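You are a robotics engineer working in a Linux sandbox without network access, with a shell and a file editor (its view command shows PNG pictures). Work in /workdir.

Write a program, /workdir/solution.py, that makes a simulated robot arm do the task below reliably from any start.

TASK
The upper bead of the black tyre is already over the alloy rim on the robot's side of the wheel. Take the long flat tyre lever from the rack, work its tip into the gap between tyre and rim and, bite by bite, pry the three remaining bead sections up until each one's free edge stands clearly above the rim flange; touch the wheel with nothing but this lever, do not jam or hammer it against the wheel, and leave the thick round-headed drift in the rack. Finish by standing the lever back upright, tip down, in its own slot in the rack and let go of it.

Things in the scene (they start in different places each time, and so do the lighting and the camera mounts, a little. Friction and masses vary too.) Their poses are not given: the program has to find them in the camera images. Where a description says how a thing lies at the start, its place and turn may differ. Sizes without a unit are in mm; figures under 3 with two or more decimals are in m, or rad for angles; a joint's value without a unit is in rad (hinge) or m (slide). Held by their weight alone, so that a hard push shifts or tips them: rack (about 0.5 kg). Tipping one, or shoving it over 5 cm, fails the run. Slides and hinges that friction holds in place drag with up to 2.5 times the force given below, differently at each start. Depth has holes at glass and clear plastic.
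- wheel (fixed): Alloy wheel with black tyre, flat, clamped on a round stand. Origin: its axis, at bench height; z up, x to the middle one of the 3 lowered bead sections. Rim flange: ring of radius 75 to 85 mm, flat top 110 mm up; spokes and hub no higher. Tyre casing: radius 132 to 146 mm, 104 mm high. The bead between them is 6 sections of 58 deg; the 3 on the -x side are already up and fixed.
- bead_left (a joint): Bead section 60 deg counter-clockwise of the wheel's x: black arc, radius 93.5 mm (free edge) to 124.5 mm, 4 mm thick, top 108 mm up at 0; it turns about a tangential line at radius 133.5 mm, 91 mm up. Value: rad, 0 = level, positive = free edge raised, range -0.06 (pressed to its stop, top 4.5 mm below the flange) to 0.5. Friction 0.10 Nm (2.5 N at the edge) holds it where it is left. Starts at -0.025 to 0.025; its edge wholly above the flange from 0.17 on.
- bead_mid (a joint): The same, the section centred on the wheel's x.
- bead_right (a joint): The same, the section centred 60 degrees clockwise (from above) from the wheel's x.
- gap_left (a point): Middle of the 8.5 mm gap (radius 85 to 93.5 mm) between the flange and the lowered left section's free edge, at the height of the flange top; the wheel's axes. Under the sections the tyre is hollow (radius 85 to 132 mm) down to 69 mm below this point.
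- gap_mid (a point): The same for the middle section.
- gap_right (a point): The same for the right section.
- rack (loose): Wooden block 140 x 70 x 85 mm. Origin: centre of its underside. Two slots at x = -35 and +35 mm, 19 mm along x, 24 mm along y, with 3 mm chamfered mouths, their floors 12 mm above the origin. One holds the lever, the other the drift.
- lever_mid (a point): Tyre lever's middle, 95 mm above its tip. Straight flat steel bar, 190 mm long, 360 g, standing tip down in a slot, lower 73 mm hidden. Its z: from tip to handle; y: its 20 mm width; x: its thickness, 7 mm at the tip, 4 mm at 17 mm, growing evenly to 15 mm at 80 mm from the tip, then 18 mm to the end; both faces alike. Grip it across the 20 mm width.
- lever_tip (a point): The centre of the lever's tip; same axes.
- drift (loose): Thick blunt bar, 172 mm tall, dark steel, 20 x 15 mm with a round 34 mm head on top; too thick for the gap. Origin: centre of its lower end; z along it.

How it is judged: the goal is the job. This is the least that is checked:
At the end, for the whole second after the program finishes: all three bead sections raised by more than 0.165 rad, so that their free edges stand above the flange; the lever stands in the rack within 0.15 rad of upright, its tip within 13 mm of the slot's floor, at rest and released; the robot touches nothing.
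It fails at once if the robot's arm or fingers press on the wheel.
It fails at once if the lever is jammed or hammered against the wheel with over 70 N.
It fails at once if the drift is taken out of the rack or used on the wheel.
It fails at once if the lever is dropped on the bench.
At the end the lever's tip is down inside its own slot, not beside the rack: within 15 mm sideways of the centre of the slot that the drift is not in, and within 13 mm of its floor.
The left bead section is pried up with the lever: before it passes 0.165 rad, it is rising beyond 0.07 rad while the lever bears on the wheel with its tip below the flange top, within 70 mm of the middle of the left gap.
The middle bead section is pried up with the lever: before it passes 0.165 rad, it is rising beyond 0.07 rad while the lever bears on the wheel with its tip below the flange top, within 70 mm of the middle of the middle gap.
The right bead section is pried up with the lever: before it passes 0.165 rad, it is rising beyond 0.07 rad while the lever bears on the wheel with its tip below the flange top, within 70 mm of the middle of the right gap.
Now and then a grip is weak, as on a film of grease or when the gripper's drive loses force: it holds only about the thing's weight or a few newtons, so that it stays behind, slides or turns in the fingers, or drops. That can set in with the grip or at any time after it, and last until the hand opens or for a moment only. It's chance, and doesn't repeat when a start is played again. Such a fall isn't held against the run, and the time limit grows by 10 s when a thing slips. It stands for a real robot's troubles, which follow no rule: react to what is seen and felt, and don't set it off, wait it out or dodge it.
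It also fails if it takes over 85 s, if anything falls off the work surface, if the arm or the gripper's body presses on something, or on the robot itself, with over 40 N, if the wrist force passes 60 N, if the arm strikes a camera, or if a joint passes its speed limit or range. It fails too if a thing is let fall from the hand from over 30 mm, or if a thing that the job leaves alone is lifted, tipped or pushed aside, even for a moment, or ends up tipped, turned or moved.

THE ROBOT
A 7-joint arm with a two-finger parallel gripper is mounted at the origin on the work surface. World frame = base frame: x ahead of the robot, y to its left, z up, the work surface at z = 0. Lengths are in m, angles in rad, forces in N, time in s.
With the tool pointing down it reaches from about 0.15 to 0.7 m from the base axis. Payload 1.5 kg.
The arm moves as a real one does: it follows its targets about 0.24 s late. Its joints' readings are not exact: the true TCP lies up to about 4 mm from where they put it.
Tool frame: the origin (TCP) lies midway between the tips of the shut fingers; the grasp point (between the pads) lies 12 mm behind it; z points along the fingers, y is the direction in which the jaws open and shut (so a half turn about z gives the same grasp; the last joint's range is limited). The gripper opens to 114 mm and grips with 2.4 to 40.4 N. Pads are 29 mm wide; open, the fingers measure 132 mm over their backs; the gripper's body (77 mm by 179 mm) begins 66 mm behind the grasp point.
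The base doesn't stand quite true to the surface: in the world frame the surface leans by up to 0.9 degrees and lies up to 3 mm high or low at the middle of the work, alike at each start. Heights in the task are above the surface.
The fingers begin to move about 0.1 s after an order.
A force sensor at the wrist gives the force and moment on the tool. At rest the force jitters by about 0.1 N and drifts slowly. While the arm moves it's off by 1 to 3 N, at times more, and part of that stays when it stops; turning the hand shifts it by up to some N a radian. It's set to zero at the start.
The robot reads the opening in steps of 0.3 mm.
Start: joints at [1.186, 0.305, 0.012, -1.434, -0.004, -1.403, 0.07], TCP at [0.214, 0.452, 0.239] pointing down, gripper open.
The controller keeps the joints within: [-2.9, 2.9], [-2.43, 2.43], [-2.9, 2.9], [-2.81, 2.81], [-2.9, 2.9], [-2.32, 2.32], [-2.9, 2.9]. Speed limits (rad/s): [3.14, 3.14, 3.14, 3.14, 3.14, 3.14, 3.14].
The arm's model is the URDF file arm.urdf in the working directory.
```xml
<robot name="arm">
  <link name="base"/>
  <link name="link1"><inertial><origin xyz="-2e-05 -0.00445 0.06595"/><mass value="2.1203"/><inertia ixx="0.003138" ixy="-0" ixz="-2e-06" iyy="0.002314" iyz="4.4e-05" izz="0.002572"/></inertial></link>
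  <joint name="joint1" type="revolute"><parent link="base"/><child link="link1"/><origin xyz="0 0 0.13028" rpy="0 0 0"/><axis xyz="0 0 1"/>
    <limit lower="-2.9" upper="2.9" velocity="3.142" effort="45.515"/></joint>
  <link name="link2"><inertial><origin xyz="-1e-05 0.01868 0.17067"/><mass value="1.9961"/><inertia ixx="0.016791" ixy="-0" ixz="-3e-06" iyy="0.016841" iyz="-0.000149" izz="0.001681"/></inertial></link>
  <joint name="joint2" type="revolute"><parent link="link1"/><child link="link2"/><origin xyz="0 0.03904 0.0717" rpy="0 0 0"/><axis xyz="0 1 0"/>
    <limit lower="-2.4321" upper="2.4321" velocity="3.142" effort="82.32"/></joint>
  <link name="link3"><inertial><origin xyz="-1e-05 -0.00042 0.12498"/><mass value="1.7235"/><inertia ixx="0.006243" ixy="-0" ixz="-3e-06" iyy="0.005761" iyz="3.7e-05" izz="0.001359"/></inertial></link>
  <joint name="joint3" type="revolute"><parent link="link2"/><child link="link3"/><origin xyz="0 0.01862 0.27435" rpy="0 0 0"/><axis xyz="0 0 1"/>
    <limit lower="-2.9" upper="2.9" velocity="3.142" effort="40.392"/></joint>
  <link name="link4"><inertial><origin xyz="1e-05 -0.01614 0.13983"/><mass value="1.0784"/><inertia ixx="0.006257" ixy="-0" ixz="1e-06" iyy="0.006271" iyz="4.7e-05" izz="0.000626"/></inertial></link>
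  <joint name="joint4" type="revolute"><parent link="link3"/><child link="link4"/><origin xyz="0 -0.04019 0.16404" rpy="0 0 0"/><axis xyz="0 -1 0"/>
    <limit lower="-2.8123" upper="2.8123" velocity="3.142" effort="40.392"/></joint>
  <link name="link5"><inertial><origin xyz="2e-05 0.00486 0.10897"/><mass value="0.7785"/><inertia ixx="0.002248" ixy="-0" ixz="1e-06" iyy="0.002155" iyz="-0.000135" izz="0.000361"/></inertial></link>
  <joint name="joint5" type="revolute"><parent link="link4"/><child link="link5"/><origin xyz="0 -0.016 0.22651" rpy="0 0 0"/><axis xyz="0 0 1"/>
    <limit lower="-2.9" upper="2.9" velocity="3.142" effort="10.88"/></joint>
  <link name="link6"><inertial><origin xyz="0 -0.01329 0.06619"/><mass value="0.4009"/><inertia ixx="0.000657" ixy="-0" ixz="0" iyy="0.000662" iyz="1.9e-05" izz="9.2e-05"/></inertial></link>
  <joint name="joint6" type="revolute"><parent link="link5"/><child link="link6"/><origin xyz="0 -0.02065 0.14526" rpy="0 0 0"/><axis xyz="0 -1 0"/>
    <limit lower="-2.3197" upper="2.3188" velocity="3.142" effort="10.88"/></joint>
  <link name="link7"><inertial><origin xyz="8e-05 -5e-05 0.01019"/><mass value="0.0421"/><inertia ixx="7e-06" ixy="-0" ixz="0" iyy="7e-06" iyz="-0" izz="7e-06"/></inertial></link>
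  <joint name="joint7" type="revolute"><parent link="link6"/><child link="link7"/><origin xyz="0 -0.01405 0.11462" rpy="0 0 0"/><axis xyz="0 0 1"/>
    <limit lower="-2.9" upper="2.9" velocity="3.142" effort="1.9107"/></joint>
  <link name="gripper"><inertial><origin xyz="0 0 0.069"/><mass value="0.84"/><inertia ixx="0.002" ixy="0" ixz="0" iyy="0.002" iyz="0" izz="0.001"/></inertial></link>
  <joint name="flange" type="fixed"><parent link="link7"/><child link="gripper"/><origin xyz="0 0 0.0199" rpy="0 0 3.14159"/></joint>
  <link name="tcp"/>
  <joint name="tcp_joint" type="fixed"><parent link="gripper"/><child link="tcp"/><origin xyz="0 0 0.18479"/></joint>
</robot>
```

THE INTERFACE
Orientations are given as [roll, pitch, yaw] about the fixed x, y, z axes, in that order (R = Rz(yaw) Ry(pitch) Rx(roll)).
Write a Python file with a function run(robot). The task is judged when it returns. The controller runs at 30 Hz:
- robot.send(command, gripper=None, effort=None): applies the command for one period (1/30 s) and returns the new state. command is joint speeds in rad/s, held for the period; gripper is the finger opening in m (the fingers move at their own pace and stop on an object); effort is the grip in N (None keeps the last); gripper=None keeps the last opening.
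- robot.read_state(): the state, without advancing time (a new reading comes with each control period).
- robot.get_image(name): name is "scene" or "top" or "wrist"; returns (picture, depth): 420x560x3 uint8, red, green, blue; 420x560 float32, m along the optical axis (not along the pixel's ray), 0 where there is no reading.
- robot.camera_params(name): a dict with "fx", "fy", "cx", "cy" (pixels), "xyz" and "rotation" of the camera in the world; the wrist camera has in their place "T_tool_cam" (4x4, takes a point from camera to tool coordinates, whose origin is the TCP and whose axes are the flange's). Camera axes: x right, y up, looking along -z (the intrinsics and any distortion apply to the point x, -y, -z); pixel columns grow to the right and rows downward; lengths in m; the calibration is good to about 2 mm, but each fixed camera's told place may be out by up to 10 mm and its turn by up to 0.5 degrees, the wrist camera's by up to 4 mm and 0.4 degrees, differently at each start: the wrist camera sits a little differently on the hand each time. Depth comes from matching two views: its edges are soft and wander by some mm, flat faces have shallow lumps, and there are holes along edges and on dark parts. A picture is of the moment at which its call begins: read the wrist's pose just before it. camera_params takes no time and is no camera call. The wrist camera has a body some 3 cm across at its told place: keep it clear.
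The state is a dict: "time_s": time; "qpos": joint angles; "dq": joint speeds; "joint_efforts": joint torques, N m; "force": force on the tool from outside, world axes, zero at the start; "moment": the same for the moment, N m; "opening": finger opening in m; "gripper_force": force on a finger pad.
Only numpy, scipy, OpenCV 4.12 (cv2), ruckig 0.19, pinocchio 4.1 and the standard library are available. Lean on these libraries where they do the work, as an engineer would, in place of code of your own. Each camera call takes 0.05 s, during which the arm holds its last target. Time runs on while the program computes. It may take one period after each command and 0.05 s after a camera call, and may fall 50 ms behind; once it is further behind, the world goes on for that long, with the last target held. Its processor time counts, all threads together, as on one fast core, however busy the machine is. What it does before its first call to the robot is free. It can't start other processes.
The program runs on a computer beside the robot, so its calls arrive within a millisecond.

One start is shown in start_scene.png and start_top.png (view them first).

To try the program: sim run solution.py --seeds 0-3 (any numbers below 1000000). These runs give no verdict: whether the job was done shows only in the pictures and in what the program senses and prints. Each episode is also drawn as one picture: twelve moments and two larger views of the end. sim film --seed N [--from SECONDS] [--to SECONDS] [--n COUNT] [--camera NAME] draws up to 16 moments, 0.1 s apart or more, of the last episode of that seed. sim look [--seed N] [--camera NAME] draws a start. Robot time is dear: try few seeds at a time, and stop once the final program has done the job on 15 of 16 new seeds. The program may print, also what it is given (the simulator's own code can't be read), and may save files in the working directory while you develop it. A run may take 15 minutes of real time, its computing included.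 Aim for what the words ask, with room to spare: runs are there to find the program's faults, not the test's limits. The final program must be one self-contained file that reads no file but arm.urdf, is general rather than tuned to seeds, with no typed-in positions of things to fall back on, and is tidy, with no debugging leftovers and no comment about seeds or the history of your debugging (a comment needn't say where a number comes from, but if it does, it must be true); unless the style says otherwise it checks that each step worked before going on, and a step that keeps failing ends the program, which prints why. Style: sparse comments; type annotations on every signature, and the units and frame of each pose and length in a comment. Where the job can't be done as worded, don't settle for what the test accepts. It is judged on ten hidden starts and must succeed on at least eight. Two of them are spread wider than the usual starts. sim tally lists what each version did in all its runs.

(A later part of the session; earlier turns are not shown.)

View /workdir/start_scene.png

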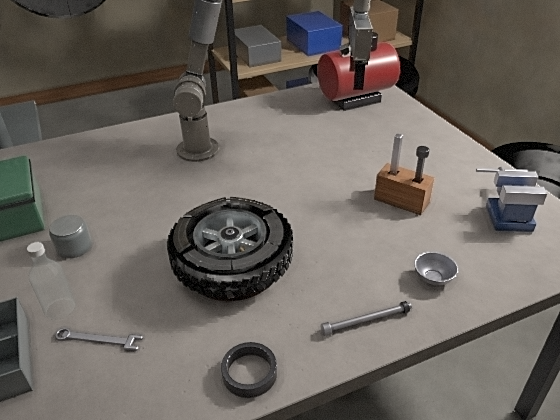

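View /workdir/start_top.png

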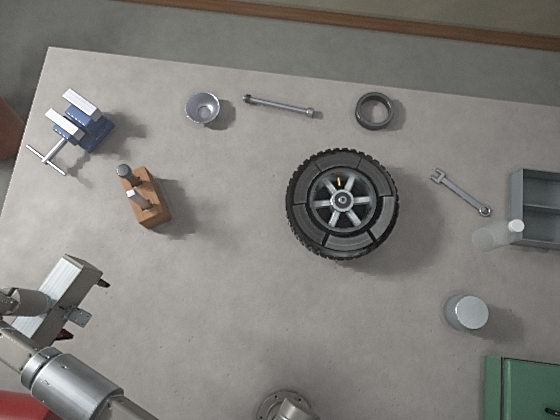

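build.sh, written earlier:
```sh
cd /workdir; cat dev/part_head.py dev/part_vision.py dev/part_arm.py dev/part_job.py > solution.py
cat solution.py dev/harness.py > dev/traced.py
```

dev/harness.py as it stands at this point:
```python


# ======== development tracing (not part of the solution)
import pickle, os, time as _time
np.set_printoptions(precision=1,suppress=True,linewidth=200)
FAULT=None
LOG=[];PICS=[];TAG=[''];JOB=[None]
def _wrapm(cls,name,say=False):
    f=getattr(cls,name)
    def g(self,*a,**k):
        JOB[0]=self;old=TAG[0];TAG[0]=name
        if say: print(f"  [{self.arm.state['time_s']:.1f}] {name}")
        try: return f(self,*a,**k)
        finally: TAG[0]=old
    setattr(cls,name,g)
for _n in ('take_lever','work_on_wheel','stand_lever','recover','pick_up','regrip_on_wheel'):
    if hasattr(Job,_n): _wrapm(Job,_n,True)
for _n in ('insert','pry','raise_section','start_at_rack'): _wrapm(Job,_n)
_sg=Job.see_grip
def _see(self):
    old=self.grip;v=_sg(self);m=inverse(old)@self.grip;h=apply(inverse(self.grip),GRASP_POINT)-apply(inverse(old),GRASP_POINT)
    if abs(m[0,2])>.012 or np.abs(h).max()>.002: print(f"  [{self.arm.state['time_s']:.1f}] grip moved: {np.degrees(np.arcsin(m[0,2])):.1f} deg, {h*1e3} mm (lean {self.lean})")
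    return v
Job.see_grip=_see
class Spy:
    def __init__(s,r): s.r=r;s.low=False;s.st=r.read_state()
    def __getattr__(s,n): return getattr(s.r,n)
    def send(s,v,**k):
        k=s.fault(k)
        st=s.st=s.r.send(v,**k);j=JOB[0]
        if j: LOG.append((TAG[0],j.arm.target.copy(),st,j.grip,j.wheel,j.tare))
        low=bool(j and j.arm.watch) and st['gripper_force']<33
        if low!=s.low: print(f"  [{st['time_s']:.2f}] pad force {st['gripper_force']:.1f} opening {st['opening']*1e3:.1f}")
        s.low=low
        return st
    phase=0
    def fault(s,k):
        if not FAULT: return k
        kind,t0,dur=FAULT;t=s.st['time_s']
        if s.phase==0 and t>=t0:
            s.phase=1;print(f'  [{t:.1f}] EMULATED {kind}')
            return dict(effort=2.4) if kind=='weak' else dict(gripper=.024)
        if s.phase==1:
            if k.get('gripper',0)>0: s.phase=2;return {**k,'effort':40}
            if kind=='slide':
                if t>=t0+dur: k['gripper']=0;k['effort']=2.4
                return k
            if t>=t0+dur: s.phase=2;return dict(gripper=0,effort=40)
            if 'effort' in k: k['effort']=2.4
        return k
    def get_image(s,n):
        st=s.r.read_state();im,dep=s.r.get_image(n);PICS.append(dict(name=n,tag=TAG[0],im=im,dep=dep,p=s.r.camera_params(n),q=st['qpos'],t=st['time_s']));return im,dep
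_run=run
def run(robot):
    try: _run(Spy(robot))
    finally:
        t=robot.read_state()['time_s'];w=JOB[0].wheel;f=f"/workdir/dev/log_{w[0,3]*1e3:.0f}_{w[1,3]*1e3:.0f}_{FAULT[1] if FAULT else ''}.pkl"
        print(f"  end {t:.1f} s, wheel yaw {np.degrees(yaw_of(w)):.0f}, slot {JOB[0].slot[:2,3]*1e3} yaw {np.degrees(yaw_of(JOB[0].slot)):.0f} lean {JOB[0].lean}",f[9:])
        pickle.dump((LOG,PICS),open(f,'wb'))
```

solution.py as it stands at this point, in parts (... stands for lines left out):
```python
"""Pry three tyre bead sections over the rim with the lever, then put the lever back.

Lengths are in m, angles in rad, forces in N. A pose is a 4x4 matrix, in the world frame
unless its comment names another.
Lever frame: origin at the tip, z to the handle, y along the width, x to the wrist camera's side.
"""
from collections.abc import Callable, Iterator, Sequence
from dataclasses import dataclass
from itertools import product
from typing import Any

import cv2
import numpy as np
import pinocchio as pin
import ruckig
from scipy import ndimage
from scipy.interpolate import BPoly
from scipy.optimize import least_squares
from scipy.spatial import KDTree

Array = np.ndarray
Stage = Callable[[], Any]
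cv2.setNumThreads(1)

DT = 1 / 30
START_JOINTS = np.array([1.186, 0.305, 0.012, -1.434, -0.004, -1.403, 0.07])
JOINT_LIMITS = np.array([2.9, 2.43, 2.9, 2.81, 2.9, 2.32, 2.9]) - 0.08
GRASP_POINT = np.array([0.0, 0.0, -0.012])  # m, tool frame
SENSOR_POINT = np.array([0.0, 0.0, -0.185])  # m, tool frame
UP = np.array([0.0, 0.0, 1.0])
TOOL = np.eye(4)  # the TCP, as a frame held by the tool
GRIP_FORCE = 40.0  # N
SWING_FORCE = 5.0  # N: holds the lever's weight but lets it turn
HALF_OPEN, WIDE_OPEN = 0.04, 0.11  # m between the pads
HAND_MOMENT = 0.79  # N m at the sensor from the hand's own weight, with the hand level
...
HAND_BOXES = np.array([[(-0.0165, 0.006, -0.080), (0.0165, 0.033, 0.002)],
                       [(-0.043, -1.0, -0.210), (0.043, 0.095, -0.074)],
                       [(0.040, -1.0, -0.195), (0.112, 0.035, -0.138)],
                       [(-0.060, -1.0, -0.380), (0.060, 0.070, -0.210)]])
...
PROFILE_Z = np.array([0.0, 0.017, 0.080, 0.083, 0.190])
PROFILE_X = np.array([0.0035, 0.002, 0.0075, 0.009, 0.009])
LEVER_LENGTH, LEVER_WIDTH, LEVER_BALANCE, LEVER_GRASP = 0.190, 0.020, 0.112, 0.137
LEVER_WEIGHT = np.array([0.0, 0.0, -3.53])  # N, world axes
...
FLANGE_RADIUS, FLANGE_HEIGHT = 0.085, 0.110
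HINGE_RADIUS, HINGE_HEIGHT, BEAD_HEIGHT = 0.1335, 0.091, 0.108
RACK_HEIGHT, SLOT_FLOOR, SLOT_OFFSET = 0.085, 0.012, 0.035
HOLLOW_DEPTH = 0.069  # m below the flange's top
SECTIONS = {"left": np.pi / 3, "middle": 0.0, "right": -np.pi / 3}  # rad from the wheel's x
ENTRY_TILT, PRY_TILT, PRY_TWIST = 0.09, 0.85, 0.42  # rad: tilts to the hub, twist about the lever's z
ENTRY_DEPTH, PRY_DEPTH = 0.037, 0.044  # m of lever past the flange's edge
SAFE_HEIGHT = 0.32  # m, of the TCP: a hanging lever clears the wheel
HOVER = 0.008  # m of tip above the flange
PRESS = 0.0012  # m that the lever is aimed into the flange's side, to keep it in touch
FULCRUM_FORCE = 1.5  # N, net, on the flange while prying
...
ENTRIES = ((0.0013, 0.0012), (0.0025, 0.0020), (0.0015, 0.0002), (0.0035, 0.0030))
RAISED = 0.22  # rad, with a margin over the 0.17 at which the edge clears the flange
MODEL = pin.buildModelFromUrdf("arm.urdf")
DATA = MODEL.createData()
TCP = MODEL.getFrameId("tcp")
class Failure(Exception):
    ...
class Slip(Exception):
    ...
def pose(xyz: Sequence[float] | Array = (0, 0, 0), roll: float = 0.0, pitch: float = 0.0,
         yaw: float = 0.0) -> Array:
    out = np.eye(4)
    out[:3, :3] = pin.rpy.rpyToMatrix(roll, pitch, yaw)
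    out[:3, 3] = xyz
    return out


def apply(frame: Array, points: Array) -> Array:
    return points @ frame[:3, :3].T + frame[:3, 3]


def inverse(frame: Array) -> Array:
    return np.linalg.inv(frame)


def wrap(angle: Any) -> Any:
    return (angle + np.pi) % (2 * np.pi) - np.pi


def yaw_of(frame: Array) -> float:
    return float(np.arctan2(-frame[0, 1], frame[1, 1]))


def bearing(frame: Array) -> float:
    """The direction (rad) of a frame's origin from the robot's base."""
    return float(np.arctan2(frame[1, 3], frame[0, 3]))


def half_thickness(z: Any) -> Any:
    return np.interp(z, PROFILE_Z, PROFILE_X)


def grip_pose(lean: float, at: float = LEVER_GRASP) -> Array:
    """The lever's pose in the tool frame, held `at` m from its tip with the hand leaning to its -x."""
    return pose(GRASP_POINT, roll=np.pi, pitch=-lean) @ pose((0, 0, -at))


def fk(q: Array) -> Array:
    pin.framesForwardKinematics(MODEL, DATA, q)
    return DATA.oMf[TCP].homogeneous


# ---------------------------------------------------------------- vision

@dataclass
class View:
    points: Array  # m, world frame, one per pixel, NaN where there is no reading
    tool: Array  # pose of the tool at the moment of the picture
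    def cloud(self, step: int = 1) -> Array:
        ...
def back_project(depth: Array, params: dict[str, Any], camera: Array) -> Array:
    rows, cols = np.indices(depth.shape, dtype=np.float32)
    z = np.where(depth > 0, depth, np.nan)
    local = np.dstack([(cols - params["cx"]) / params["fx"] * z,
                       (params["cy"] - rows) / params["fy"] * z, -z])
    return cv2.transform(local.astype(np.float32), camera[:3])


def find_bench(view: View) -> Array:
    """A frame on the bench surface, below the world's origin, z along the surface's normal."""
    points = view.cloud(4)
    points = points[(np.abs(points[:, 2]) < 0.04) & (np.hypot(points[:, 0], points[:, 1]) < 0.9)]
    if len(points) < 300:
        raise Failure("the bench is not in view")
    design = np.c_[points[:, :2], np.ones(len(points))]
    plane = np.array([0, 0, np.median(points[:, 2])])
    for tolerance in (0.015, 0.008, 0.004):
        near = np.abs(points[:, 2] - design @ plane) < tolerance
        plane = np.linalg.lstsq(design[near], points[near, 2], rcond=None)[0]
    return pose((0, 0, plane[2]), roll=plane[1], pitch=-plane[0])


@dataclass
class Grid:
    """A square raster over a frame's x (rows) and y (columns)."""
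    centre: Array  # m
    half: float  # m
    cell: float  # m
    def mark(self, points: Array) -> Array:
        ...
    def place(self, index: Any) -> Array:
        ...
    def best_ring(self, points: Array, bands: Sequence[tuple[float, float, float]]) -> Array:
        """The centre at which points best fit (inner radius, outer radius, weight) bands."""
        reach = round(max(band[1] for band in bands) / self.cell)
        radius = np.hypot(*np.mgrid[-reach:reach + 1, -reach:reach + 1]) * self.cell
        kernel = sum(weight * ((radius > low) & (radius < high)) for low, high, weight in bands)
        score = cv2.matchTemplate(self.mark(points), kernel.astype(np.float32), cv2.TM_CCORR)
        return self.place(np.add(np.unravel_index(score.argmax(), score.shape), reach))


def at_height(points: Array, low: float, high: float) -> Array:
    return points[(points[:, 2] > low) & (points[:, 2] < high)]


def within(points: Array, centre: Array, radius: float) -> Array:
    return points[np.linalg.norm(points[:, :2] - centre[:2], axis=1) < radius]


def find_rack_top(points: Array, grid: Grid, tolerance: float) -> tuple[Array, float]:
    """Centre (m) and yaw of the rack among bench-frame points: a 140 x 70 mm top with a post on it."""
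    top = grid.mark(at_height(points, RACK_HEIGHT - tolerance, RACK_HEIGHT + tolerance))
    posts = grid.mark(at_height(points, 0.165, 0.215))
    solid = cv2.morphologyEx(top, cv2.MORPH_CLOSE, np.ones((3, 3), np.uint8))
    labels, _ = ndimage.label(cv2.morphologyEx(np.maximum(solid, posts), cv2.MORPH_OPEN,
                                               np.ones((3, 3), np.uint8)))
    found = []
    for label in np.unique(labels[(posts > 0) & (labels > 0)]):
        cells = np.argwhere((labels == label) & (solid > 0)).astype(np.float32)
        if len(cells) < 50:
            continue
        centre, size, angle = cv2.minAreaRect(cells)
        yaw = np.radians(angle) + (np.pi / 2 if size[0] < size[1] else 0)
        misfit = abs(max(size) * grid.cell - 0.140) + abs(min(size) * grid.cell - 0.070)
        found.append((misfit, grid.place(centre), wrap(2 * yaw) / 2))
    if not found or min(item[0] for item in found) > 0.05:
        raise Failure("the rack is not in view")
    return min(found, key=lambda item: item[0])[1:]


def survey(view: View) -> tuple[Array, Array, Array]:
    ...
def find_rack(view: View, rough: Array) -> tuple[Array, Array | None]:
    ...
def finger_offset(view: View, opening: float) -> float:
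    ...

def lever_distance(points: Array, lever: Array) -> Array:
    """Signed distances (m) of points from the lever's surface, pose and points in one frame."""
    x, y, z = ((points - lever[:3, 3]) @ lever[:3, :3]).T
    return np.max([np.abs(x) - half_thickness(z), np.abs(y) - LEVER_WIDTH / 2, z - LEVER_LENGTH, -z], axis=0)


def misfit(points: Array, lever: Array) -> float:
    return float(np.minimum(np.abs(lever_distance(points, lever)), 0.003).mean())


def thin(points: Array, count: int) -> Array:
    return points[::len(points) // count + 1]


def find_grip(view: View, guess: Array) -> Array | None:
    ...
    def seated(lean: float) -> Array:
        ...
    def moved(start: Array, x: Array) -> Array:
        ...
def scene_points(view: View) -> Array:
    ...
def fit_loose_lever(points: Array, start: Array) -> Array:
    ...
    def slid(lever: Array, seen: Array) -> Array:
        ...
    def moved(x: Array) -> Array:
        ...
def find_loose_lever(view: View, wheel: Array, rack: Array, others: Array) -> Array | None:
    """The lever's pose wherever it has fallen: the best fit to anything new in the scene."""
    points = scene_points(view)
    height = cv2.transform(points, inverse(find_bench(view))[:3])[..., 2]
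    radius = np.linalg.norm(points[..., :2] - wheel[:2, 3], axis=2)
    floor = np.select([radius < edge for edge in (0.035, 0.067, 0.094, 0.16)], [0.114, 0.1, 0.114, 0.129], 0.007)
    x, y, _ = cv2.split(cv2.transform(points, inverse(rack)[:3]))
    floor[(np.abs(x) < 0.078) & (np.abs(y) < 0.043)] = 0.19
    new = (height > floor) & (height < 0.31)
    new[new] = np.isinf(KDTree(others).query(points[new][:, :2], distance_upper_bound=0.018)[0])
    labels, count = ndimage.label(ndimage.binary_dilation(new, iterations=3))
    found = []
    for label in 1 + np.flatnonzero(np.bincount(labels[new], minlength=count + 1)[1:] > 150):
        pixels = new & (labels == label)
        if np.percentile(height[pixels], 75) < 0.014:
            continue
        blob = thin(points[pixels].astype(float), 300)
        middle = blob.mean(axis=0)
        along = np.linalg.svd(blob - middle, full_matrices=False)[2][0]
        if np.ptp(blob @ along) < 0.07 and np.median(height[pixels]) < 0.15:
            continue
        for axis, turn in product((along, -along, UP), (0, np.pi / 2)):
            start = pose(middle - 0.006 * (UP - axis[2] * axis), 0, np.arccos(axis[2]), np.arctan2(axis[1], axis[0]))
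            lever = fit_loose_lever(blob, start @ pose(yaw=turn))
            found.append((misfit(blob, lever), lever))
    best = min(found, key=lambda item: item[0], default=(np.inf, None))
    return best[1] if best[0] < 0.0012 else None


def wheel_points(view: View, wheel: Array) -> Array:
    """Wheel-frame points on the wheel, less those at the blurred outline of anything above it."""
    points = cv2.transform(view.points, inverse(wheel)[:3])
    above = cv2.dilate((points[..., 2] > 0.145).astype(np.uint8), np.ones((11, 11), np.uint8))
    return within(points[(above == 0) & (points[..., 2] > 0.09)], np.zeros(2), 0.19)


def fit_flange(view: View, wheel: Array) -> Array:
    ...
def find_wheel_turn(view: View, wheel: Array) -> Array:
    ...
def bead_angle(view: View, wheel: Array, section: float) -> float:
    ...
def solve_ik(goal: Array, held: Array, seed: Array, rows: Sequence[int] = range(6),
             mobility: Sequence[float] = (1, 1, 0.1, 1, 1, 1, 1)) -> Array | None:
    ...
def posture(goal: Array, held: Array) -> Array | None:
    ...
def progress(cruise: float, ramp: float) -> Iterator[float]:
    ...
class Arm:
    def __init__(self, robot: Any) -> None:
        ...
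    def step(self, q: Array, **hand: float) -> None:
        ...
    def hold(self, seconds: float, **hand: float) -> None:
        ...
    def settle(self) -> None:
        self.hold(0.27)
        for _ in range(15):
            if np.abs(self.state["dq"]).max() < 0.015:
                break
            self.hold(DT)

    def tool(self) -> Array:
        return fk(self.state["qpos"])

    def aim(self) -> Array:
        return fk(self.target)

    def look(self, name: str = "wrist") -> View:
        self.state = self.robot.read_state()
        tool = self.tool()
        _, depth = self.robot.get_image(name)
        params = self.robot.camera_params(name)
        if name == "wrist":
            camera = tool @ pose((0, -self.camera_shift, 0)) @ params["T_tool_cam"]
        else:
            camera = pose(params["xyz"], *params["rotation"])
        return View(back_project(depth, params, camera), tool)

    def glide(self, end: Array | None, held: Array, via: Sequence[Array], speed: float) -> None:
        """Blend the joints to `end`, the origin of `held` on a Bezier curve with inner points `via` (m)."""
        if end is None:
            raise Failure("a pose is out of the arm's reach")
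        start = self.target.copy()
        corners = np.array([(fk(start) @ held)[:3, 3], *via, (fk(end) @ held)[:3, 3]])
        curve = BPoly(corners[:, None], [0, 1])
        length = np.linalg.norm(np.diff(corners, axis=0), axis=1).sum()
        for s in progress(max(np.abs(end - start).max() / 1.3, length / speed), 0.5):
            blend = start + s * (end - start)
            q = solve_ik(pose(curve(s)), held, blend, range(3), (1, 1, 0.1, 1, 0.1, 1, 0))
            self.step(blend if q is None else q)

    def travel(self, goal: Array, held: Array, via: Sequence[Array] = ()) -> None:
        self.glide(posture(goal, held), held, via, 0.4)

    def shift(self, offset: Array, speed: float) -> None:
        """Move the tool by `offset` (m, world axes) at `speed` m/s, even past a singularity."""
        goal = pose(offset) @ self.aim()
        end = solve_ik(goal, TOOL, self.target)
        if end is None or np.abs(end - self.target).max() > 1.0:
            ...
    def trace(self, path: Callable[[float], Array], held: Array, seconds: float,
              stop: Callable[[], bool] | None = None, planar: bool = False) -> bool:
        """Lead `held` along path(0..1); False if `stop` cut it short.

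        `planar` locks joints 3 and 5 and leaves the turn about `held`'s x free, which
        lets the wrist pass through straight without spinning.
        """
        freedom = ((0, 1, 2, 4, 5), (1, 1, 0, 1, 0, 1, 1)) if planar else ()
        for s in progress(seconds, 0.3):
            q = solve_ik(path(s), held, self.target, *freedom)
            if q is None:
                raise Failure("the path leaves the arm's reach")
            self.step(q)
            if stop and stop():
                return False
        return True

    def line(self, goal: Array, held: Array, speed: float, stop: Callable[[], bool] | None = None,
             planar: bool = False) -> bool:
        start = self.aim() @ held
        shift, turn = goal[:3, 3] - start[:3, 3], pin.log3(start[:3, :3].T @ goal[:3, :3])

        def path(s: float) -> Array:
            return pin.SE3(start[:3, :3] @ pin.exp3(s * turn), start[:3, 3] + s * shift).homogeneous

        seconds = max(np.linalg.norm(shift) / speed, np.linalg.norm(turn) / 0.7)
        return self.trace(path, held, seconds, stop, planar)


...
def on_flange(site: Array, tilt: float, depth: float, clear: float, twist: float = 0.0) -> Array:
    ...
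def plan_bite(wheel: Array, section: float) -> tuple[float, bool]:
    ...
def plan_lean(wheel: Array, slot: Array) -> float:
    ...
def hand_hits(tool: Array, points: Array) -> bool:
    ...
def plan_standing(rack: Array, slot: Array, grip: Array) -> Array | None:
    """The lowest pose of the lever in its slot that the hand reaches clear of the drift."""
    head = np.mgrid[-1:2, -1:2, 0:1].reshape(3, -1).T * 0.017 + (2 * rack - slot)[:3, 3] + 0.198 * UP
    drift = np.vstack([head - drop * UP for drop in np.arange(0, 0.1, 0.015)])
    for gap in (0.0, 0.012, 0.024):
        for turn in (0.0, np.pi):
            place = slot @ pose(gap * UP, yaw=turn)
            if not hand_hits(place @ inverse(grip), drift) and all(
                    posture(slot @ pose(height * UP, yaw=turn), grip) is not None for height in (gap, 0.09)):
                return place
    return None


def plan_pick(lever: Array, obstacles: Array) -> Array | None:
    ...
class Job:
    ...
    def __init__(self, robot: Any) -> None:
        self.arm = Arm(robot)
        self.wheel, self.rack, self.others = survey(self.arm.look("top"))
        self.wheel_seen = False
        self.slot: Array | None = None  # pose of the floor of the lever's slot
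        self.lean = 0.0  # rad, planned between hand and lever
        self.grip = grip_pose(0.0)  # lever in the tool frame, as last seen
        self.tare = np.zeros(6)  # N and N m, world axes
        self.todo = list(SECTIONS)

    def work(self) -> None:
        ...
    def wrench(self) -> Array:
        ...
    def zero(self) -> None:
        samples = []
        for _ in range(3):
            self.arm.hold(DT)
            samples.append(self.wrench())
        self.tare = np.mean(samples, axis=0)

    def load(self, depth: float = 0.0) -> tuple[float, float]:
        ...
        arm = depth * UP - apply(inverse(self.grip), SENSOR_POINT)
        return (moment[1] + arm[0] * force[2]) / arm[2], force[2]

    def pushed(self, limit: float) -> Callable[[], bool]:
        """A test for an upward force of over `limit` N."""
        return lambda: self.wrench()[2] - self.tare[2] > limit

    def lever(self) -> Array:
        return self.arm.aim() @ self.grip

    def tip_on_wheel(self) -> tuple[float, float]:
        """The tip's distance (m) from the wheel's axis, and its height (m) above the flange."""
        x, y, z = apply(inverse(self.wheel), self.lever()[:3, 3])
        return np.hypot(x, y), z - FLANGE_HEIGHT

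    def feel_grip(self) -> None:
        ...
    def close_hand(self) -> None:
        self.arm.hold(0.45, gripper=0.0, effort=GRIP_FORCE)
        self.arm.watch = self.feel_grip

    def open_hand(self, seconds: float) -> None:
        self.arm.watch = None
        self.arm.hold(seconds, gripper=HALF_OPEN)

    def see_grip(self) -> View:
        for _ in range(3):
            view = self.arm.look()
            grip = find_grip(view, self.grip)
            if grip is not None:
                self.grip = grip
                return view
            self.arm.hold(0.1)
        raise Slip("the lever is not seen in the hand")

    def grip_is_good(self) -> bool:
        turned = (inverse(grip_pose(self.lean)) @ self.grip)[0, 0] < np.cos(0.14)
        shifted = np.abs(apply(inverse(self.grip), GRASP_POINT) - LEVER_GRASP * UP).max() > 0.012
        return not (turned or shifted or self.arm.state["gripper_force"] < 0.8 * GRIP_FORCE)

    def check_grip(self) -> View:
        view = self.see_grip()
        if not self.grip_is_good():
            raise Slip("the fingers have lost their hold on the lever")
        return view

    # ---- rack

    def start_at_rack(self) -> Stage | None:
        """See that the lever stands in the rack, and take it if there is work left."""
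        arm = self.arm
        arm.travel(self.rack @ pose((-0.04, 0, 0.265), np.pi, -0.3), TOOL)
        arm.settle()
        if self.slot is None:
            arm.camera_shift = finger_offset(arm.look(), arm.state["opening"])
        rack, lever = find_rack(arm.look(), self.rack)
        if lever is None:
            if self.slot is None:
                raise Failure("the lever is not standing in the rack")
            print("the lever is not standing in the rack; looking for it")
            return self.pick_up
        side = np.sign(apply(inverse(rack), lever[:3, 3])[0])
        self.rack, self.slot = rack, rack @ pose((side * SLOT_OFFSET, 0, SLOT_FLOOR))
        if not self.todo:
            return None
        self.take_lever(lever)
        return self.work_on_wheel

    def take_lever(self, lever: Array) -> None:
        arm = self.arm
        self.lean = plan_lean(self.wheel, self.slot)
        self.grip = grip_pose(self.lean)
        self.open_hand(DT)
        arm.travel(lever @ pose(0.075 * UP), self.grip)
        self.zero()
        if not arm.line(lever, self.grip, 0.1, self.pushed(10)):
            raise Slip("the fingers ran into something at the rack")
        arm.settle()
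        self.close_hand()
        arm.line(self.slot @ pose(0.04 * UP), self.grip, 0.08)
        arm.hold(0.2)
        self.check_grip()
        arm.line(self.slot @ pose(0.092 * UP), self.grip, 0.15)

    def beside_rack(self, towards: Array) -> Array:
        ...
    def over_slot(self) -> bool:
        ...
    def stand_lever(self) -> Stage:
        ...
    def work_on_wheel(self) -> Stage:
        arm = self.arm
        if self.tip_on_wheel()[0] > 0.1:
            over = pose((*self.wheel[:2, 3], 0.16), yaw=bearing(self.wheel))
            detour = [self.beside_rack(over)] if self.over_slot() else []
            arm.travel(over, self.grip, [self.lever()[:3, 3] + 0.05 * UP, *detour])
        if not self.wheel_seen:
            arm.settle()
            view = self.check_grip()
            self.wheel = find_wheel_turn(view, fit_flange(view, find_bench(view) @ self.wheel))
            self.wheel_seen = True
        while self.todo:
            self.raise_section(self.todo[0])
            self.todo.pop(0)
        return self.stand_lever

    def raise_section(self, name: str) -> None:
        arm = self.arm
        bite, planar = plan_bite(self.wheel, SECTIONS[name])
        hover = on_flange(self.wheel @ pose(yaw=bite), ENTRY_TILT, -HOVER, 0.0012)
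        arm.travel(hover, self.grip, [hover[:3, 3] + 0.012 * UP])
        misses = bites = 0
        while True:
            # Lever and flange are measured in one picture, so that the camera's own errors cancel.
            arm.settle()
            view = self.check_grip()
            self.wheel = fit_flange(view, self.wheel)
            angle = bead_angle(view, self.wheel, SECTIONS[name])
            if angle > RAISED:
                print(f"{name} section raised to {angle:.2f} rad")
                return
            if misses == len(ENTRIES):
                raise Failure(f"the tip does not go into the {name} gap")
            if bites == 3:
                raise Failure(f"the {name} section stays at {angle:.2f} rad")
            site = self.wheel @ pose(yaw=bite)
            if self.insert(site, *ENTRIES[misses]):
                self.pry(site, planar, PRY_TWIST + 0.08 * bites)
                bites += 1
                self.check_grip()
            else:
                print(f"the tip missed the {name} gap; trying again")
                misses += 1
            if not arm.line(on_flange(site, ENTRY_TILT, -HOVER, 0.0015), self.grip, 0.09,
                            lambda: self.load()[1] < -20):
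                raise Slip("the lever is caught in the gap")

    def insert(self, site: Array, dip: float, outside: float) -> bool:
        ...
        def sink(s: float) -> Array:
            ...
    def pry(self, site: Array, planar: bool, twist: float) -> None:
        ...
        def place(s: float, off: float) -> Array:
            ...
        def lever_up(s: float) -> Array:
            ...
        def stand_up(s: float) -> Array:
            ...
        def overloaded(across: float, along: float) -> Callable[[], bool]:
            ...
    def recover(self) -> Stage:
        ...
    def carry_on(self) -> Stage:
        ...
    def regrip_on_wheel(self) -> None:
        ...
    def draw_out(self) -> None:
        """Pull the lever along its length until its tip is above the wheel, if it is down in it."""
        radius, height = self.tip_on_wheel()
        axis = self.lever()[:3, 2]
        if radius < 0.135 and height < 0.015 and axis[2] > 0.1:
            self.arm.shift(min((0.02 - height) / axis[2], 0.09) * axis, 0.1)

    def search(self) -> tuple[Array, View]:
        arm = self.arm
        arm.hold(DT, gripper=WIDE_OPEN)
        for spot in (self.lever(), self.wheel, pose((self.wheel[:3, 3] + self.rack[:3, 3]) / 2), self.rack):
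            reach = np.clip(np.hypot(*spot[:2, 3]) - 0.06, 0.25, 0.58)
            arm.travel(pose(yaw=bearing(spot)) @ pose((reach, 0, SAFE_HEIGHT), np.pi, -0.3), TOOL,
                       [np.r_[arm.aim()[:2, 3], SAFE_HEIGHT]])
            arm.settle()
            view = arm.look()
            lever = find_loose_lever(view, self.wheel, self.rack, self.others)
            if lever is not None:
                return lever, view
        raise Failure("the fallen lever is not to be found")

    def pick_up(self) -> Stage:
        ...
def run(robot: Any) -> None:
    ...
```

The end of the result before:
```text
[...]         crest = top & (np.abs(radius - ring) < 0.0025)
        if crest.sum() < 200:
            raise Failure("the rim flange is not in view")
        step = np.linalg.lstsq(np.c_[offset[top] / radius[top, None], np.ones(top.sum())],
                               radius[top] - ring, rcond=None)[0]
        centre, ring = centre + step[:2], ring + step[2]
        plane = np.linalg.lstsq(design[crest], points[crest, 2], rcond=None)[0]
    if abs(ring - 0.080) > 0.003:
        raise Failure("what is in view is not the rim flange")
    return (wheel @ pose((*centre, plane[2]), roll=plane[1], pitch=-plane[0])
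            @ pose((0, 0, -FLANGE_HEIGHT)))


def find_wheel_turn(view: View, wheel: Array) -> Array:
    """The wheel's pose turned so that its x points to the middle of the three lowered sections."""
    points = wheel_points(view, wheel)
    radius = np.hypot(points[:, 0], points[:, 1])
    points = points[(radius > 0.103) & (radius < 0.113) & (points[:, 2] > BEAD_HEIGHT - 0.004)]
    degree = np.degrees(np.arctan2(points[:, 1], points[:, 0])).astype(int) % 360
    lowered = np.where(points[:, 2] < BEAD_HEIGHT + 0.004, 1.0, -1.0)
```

```bash
cd /workdir; python3 - <<'E'
def edit(p,pairs):
    s=open(p).read()
    for a,b in pairs:
        assert s.count(a)==1,(p,a,s.count(a))
        s=s.replace(a,b)
    open(p,'w').write(s)
edit('dev/part_head.py',[
('''Lengths are in m, angles in rad, forces in N. A pose is a 4x4 matrix, in the world frame
unless its comment names another.
Lever frame: origin at the tip, z to the handle, y along the width, x to the wrist camera's side.
''','''Lengths are in m, angles in rad, forces in N. A pose is a 4x4 matrix (m). Poses and points are in
the world frame unless their comment names another.
Lever frame: origin at the tip, z to the handle, y along the width, x along the thickness.
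Wheel and rack frames: origin on the bench under their middles, z up; the wheel's x points to the
middle lowered section and the rack's x along its two slots.
'''),
('DT = 1 / 30\n','DT = 1 / 30  # s\n'),
('-1.403, 0.07])\n','-1.403, 0.07])  # rad\n'),
('2.32, 2.9]) - 0.08\n','2.32, 2.9]) - 0.08  # rad\n'),
('Array:\n    out = np.eye(4)','Array:\n    """The pose at `xyz` (m) with R = Rz(yaw) Ry(pitch) Rx(roll), in the caller\'s frame."""\n    out = np.eye(4)'),
('Array:\n    return points @ frame','Array:\n    """Points (m) given in `frame`, expressed in the frame that `frame` is given in."""\n    return points @ frame'),
('def wrap(angle: Any) -> Any:','def wrap(angle: float) -> float:'),
('def half_thickness(z: Any) -> Any:\n','def half_thickness(z: float | Array) -> float | Array:\n    """Half the lever\'s thickness (m) at `z` m from its tip."""\n'),
('def fk(q: Array) -> Array:\n','def fk(q: Array) -> Array:\n    """The tool\'s pose (m, world frame) at joints `q` (rad)."""\n'),
('from typing import Any\n','from typing import Any, TypeVar\n'),
('Stage = Callable[[], Any]\n','Stage = Callable[[], Any]\nFound = TypeVar("Found")\n'),
])
edit('dev/part_vision.py',[
("# pose of the tool at the moment of the picture","# pose of the tool (m, world frame) at the moment of the picture"),
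("-> Array:\n    rows, cols","-> Array:\n    \"\"\"World-frame points (m) from a depth picture (m) and the camera's world-frame pose.\"\"\"\n    rows, cols"),
("    centre: Array  # m\n    half: float  # m\n    cell: float  # m","    centre: Array  # m, xy in the frame of the points it is given\n    half: float  # m\n    cell: float  # m"),
('"""The centre at which points best fit (inner radius, outer radius, weight) bands."""','"""The centre (m) at which points best fit bands of (inner radius in m, outer radius, weight)."""'),
("high: float) -> Array:\n","high: float) -> Array:\n    \"\"\"The points with z between `low` and `high` (m, the points' frame).\"\"\"\n"),
("radius: float) -> Array:\n    return points[np","radius: float) -> Array:\n    \"\"\"The points within `radius` of `centre` in xy (m, the points' frame).\"\"\"\n    return points[np"),
("        misfit = abs(max(size)","        error = abs(max(size)"),("found.append((misfit, grid","found.append((error, grid"),
("lever: Array) -> float:\n    return float(np.minimum","lever: Array) -> float:\n    \"\"\"Mean capped distance (m) of points from the lever, pose and points in one frame.\"\"\"\n    return float(np.minimum"),
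("    floor = np.select(","    # Anything above `floor` (m over the bench) is not hub, spokes, flange, bead, rack or bench.\n    floor = np.select("),
("""            start = pose(middle - 0.006 * (UP - axis[2] * axis), 0, np.arccos(axis[2]), np.arctan2(axis[1], axis[0]))
            lever = fit_loose_lever(blob, start @ pose(yaw=turn))
""","""            start = pose(middle - 0.006 * (UP - axis[2] * axis),
                         pitch=np.arccos(axis[2]), yaw=np.arctan2(axis[1], axis[0]))
            lever = fit_loose_lever(blob, start @ pose(yaw=turn))
"""),
('"""Wheel-frame points on the wheel,','"""Wheel-frame points (m) on the wheel,'),
])
edit('dev/part_arm.py',[
('''    def tool(self) -> Array:
''','''    def tool(self) -> Array:
        """The tool's measured pose (m, world frame)."""
'''),
('''    def aim(self) -> Array:
''','''    def aim(self) -> Array:
        """The tool's commanded pose (m, world frame)."""
'''),
('''via: Sequence[Array] = ()) -> None:
''','''via: Sequence[Array] = ()) -> None:
        """Take `held` (tool frame) to `goal` through free space, curving towards the points `via` (m)."""
'''),
('''planar: bool = False) -> bool:
        start = self.aim()''','''planar: bool = False) -> bool:
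        start = self.aim()'''),
('''    def line(self, goal: Array, held: Array, speed: float, stop: Callable[[], bool] | None = None,
             planar: bool = False) -> bool:
''','''    def line(self, goal: Array, held: Array, speed: float, stop: Callable[[], bool] | None = None) -> bool:
        """Lead `held` (tool frame) straight to `goal` at `speed` m/s; False if `stop` cut it short."""
'''),
("return self.trace(path, held, seconds, stop, planar)","return self.trace(path, held, seconds, stop)"),
('"""Lead `held` along path(0..1);','"""Lead `held` (tool frame) along the poses path(0..1);'),
('the origin of `held` on a Bezier curve with inner points `via` (m)."""','the origin of `held` (tool frame) on a Bezier curve through `via` (m)."""'),
('''    def glide(''','''    def observe(self, find: Callable[[View], Found], name: str = "wrist") -> Found:
        """What `find` makes of a picture, from the third picture at the latest."""
        for _ in range(2):
            try:
                return find(self.look(name))
            except Failure:
                self.hold(0.1)
        return find(self.look(name))

    def glide('''),
])
edit('dev/part_arm.py',[('on a Bezier curve through `via` (m)."""','on a Bezier curve bent by `via` (m)."""')])
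edit('dev/part_job.py',[
('survey(self.arm.look("top"))','self.arm.observe(survey, "top")'),
('''        self.wheel, self.rack, self.others =''','''        # m, world frame: two poses, and the xy of whatever else stands on the bench
        self.wheel, self.rack, self.others ='''),
("# pose of the floor of the lever's slot","# pose (m, world frame) of the floor of the lever's slot"),
("# lever in the tool frame, as last seen","# pose (m, tool frame) of the lever, as last seen"),
('''    def lever(self) -> Array:
''','''    def lever(self) -> Array:
        """The held lever's commanded pose (m, world frame)."""
'''),
("        rack, lever = find_rack(arm.look(), self.rack)\n","""        for _ in range(3):
            rack, lever = arm.observe(lambda view: find_rack(view, self.rack))
            if lever is not None:
                break
"""),
('''            view = self.check_grip()
            self.wheel = find_wheel_turn(view, fit_flange(view, find_bench(view) @ self.wheel))
''','''            self.check_grip()
            self.wheel = arm.observe(
                lambda view: find_wheel_turn(view, fit_flange(view, find_bench(view) @ self.wheel)))
'''),
('''            # Lever and flange are measured in one picture, so that the camera's own errors cancel.
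            arm.settle()
            view = self.check_grip()
            self.wheel = fit_flange(view, self.wheel)
            angle = bead_angle(view, self.wheel, SECTIONS[name])
''','''            # Lever and flange are measured from one place, so that the camera's own errors cancel.
            arm.settle()
            self.check_grip()
            self.wheel, angle = arm.observe(measure)
'''),
('''        misses = bites = 0
''','''
        def measure(view: View) -> tuple[Array, float]:
            wheel = fit_flange(view, self.wheel)
            return wheel, bead_angle(view, wheel, SECTIONS[name])

        misses = bites = 0
'''),
('''    def see_grip(self) -> View:
        for _ in range(3):
            view = self.arm.look()
            grip = find_grip(view, self.grip)
            if grip is not None:
                self.grip = grip
                return view
''','''    def see_grip(self) -> None:
        for _ in range(3):
            grip = find_grip(self.arm.look(), self.grip)
            if grip is not None:
                self.grip = grip
                return
'''),
('''    def check_grip(self) -> View:
        view = self.see_grip()
''','''    def check_grip(self) -> None:
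        self.see_grip()
'''),
('''hold on the lever")
        return view
''','''hold on the lever")
'''),
('''    head = np.mgrid[-1:2, -1:2, 0:1].reshape(3, -1).T * 0.017 + (2 * rack - slot)[:3, 3] + 0.198 * UP
    drift = np.vstack([head - drop * UP for drop in np.arange(0, 0.1, 0.015)])
''','''    other_slot = -apply(inverse(rack), slot[:3, 3])[0]
    drift = apply(rack, np.array(list(product(other_slot + np.array([-0.017, 0, 0.017]), (-0.017, 0, 0.017),
                                              np.linspace(0.096, 0.186, 7)))))
'''),
('''    def take_lever(self, lever: Array) -> None:
''','''    def take_lever(self, lever: Array) -> None:
        """Grip the lever that stands at `lever` (m, world frame) and lift it out of its slot."""
'''),
('''    def search(self) -> tuple[Array, View]:
''','''    def search(self) -> tuple[Array, View]:
        """The fallen lever's pose (m, world frame), and the view it was found in."""
'''),
])
E
sh dev/build.sh; awk 'length>118' solution.py; python3 - <<'E'
import re
p='/workdir/dev/harness.py';s=open(p).read()
s=s.replace("class Spy:","""_fr=find_rack
def find_rack(v,r):
    k,l=_fr(v,r)
    if l is not None:
        m=inverse(k)@l;print(f"  rack {k[:2,3]*1e3} yaw {np.degrees(yaw_of(k)):.1f}; lever top in rack {apply(m,.19*UP)*1e3}")
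    return k,l
class Spy:""")
open(p,'w').write(s)
E
sh dev/build.sh; sim run dev/traced.py --seeds 100-107 | grep -v -e drawn -e printed -e '\] take_l' -e '\] work_on' -e '\] stand_l'
```

```text
seed 100: ran (54.31 s, 0.07 s of it while the program computed)
  peaks (forces smoothed over 0.04 s; joint_speed as a share of its limit): {'wrist_N': 6.1, 'joint_speed': 0.42}
      rack [563.4 216.9] yaw 17.1; lever top in rack [ 39.9  -0.3 200.8]
    left section raised to 0.28 rad
    middle section raised to 0.28 rad
    right section raised to 0.26 rad
      rack [562.1 216.4] yaw 17.1; lever top in rack [ 39.6   0.1 201. ]
    done: three sections up and the lever back in its slot
      end 52.9 s, wheel yaw -9, slot [595.5 226.8] yaw 17 lean 0.0 dev/log_491_-33_.pkl
seed 101: ran (54.98 s, 0.11 s of it while the program computed)
  peaks (forces smoothed over 0.04 s; joint_speed as a share of its limit): {'wrist_N': 6.66, 'joint_speed': 0.42}
      rack [433.  346.3] yaw -3.2; lever top in rack [ 40.7  -0.7 201.1]
    left section raised to 0.26 rad
    middle section raised to 0.28 rad
    right section raised to 0.26 rad
      rack [433.  346.4] yaw -3.5; lever top in rack [ 41.   -0.1 200.9]
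    done: three sections up and the lever back in its slot
      end 53.6 s, wheel yaw -28, slot [468.  344.4] yaw -4 lean 0.0 dev/log_535_-177_.pkl
seed 102: ran (54.0 s, 0.1 s of it while the program computed)
  peaks (forces smoothed over 0.04 s; joint_speed as a share of its limit): {'wrist_N': 7.03, 'joint_speed': 0.43}
      rack [454.  223.1] yaw -14.5; lever top in rack [-27.6  -0.5 200.3]
    left section raised to 0.27 rad
    middle section raised to 0.28 rad
    right section raised to 0.25 rad
      rack [455.  222.7] yaw -15.1; lever top in rack [-42.4  -0.3 200.3]
    done: three sections up and the lever back in its slot
      end 52.6 s, wheel yaw -15, slot [421.2 231.9] yaw -15 lean 0.0 dev/log_575_-0_.pkl
seed 103: ran (53.69 s, 0.06 s of it while the program computed)
  peaks (forces smoothed over 0.04 s; joint_speed as a share of its limit): {'wrist_N': 7.41, 'joint_speed': 0.42}
      rack [545.4 242.7] yaw -18.4; lever top in rack [-27.4   0.2 201.4]
    left section raised to 0.26 rad
    middle section raised to 0.27 rad
    right section raised to 0.27 rad
      rack [546.5 242.7] yaw -19.2; lever top in rack [-26.3  -1.2 201.3]
    done: three sections up and the lever back in its slot
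      end 52.3 s, wheel yaw 5, slot [513.5 254.3] yaw -19 lean 0.0 dev/log_562_14_.pkl
seed 104: ran (54.03 s, 0.12 s of it while the program computed)
  peaks (forces smoothed over 0.04 s; joint_speed as a share of its limit): {'wrist_N': 6.07, 'joint_speed': 0.42}
      rack [519.  332.7] yaw -4.8; lever top in rack [ 41.1  -0.5 200.8]
      [5.8] grip moved: -0.2 deg, [-2.2 -0.  -1.2] mm (lean 0.0)
    left section raised to 0.27 rad
    middle section raised to 0.29 rad
    right section raised to 0.26 rad
      rack [520.  332.9] yaw -4.9; lever top in rack [ 41.9  -0.4 200.7]
    done: three sections up and the lever back in its slot
      end 52.6 s, wheel yaw -21, slot [554.8 330. ] yaw -5 lean 0.0 dev/log_534_-48_.pkl
seed 105: ran (60.81 s, 0.07 s of it while the program computed)
  peaks (forces smoothed over 0.04 s; joint_speed as a share of its limit): {'wrist_N': 6.91, 'joint_speed': 0.42}
      rack [477.6 344.7] yaw 9.5; lever top in rack [-27.2  -0.5 202.3]
      [5.7] grip moved: -0.8 deg, [ 0.1 -0.  -1.2] mm (lean 0.0)
      [5.73] pad force 29.1 opening 19.8
    recovering: the lever is out of the fingers
      [6.3] recover
      [6.30] pad force 0.0 opening 5.9
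      rack [477.6 344.5] yaw 9.3; lever top in rack [-28.8   0.9 202.5]
      [13.3] grip moved: -0.8 deg, [-0.5 -0.  -1.2] mm (lean 0.0)
    left section raised to 0.28 rad
    middle section raised to 0.29 rad
    right section raised to 0.29 rad
      rack [477.9 344.5] yaw 9.6; lever top in rack [-28.1   0.8 202.4]
    done: three sections up and the lever back in its slot
      end 59.4 s, wheel yaw -9, slot [443.4 338.7] yaw 10 lean 0.0 dev/log_543_64_.pkl
seed 106: ran (55.09 s, 0.06 s of it while the program computed)
  peaks (forces smoothed over 0.04 s; joint_speed as a share of its limit): {'wrist_N': 5.84, 'joint_speed': 0.44}
      rack [484.6 426.4] yaw 17.5; lever top in rack [ 41.5  -0.2 201. ]
    left section raised to 0.31 rad
    middle section raised to 0.29 rad
    right section raised to 0.27 rad
      rack [484.4 426.8] yaw 17.8; lever top in rack [ 41.5   0.2 201. ]
    done: three sections up and the lever back in its slot
      end 53.7 s, wheel yaw 7, slot [517.8 437.6] yaw 18 lean 0.08 dev/log_551_-126_.pkl
seed 107: ran (54.84 s, 0.07 s of it while the program computed)
  peaks (forces smoothed over 0.04 s; joint_speed as a share of its limit): {'wrist_N': 10.76, 'joint_speed': 0.42}
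      rack [445.4 327.9] yaw 42.4; lever top in rack [ 40.3   0.4 200.9]
    left section raised to 0.29 rad
    middle section raised to 0.28 rad
    right section raised to 0.26 rad
      rack [445.8 327.6] yaw 45.0; lever top in rack [ 23.1   0.2 200.7]
    done: three sections up and the lever back in its slot
      end 53.5 s, wheel yaw -20, slot [470.5 352.3] yaw 45 lean 0.0 dev/log_567_-139_.pkl
8 run
```

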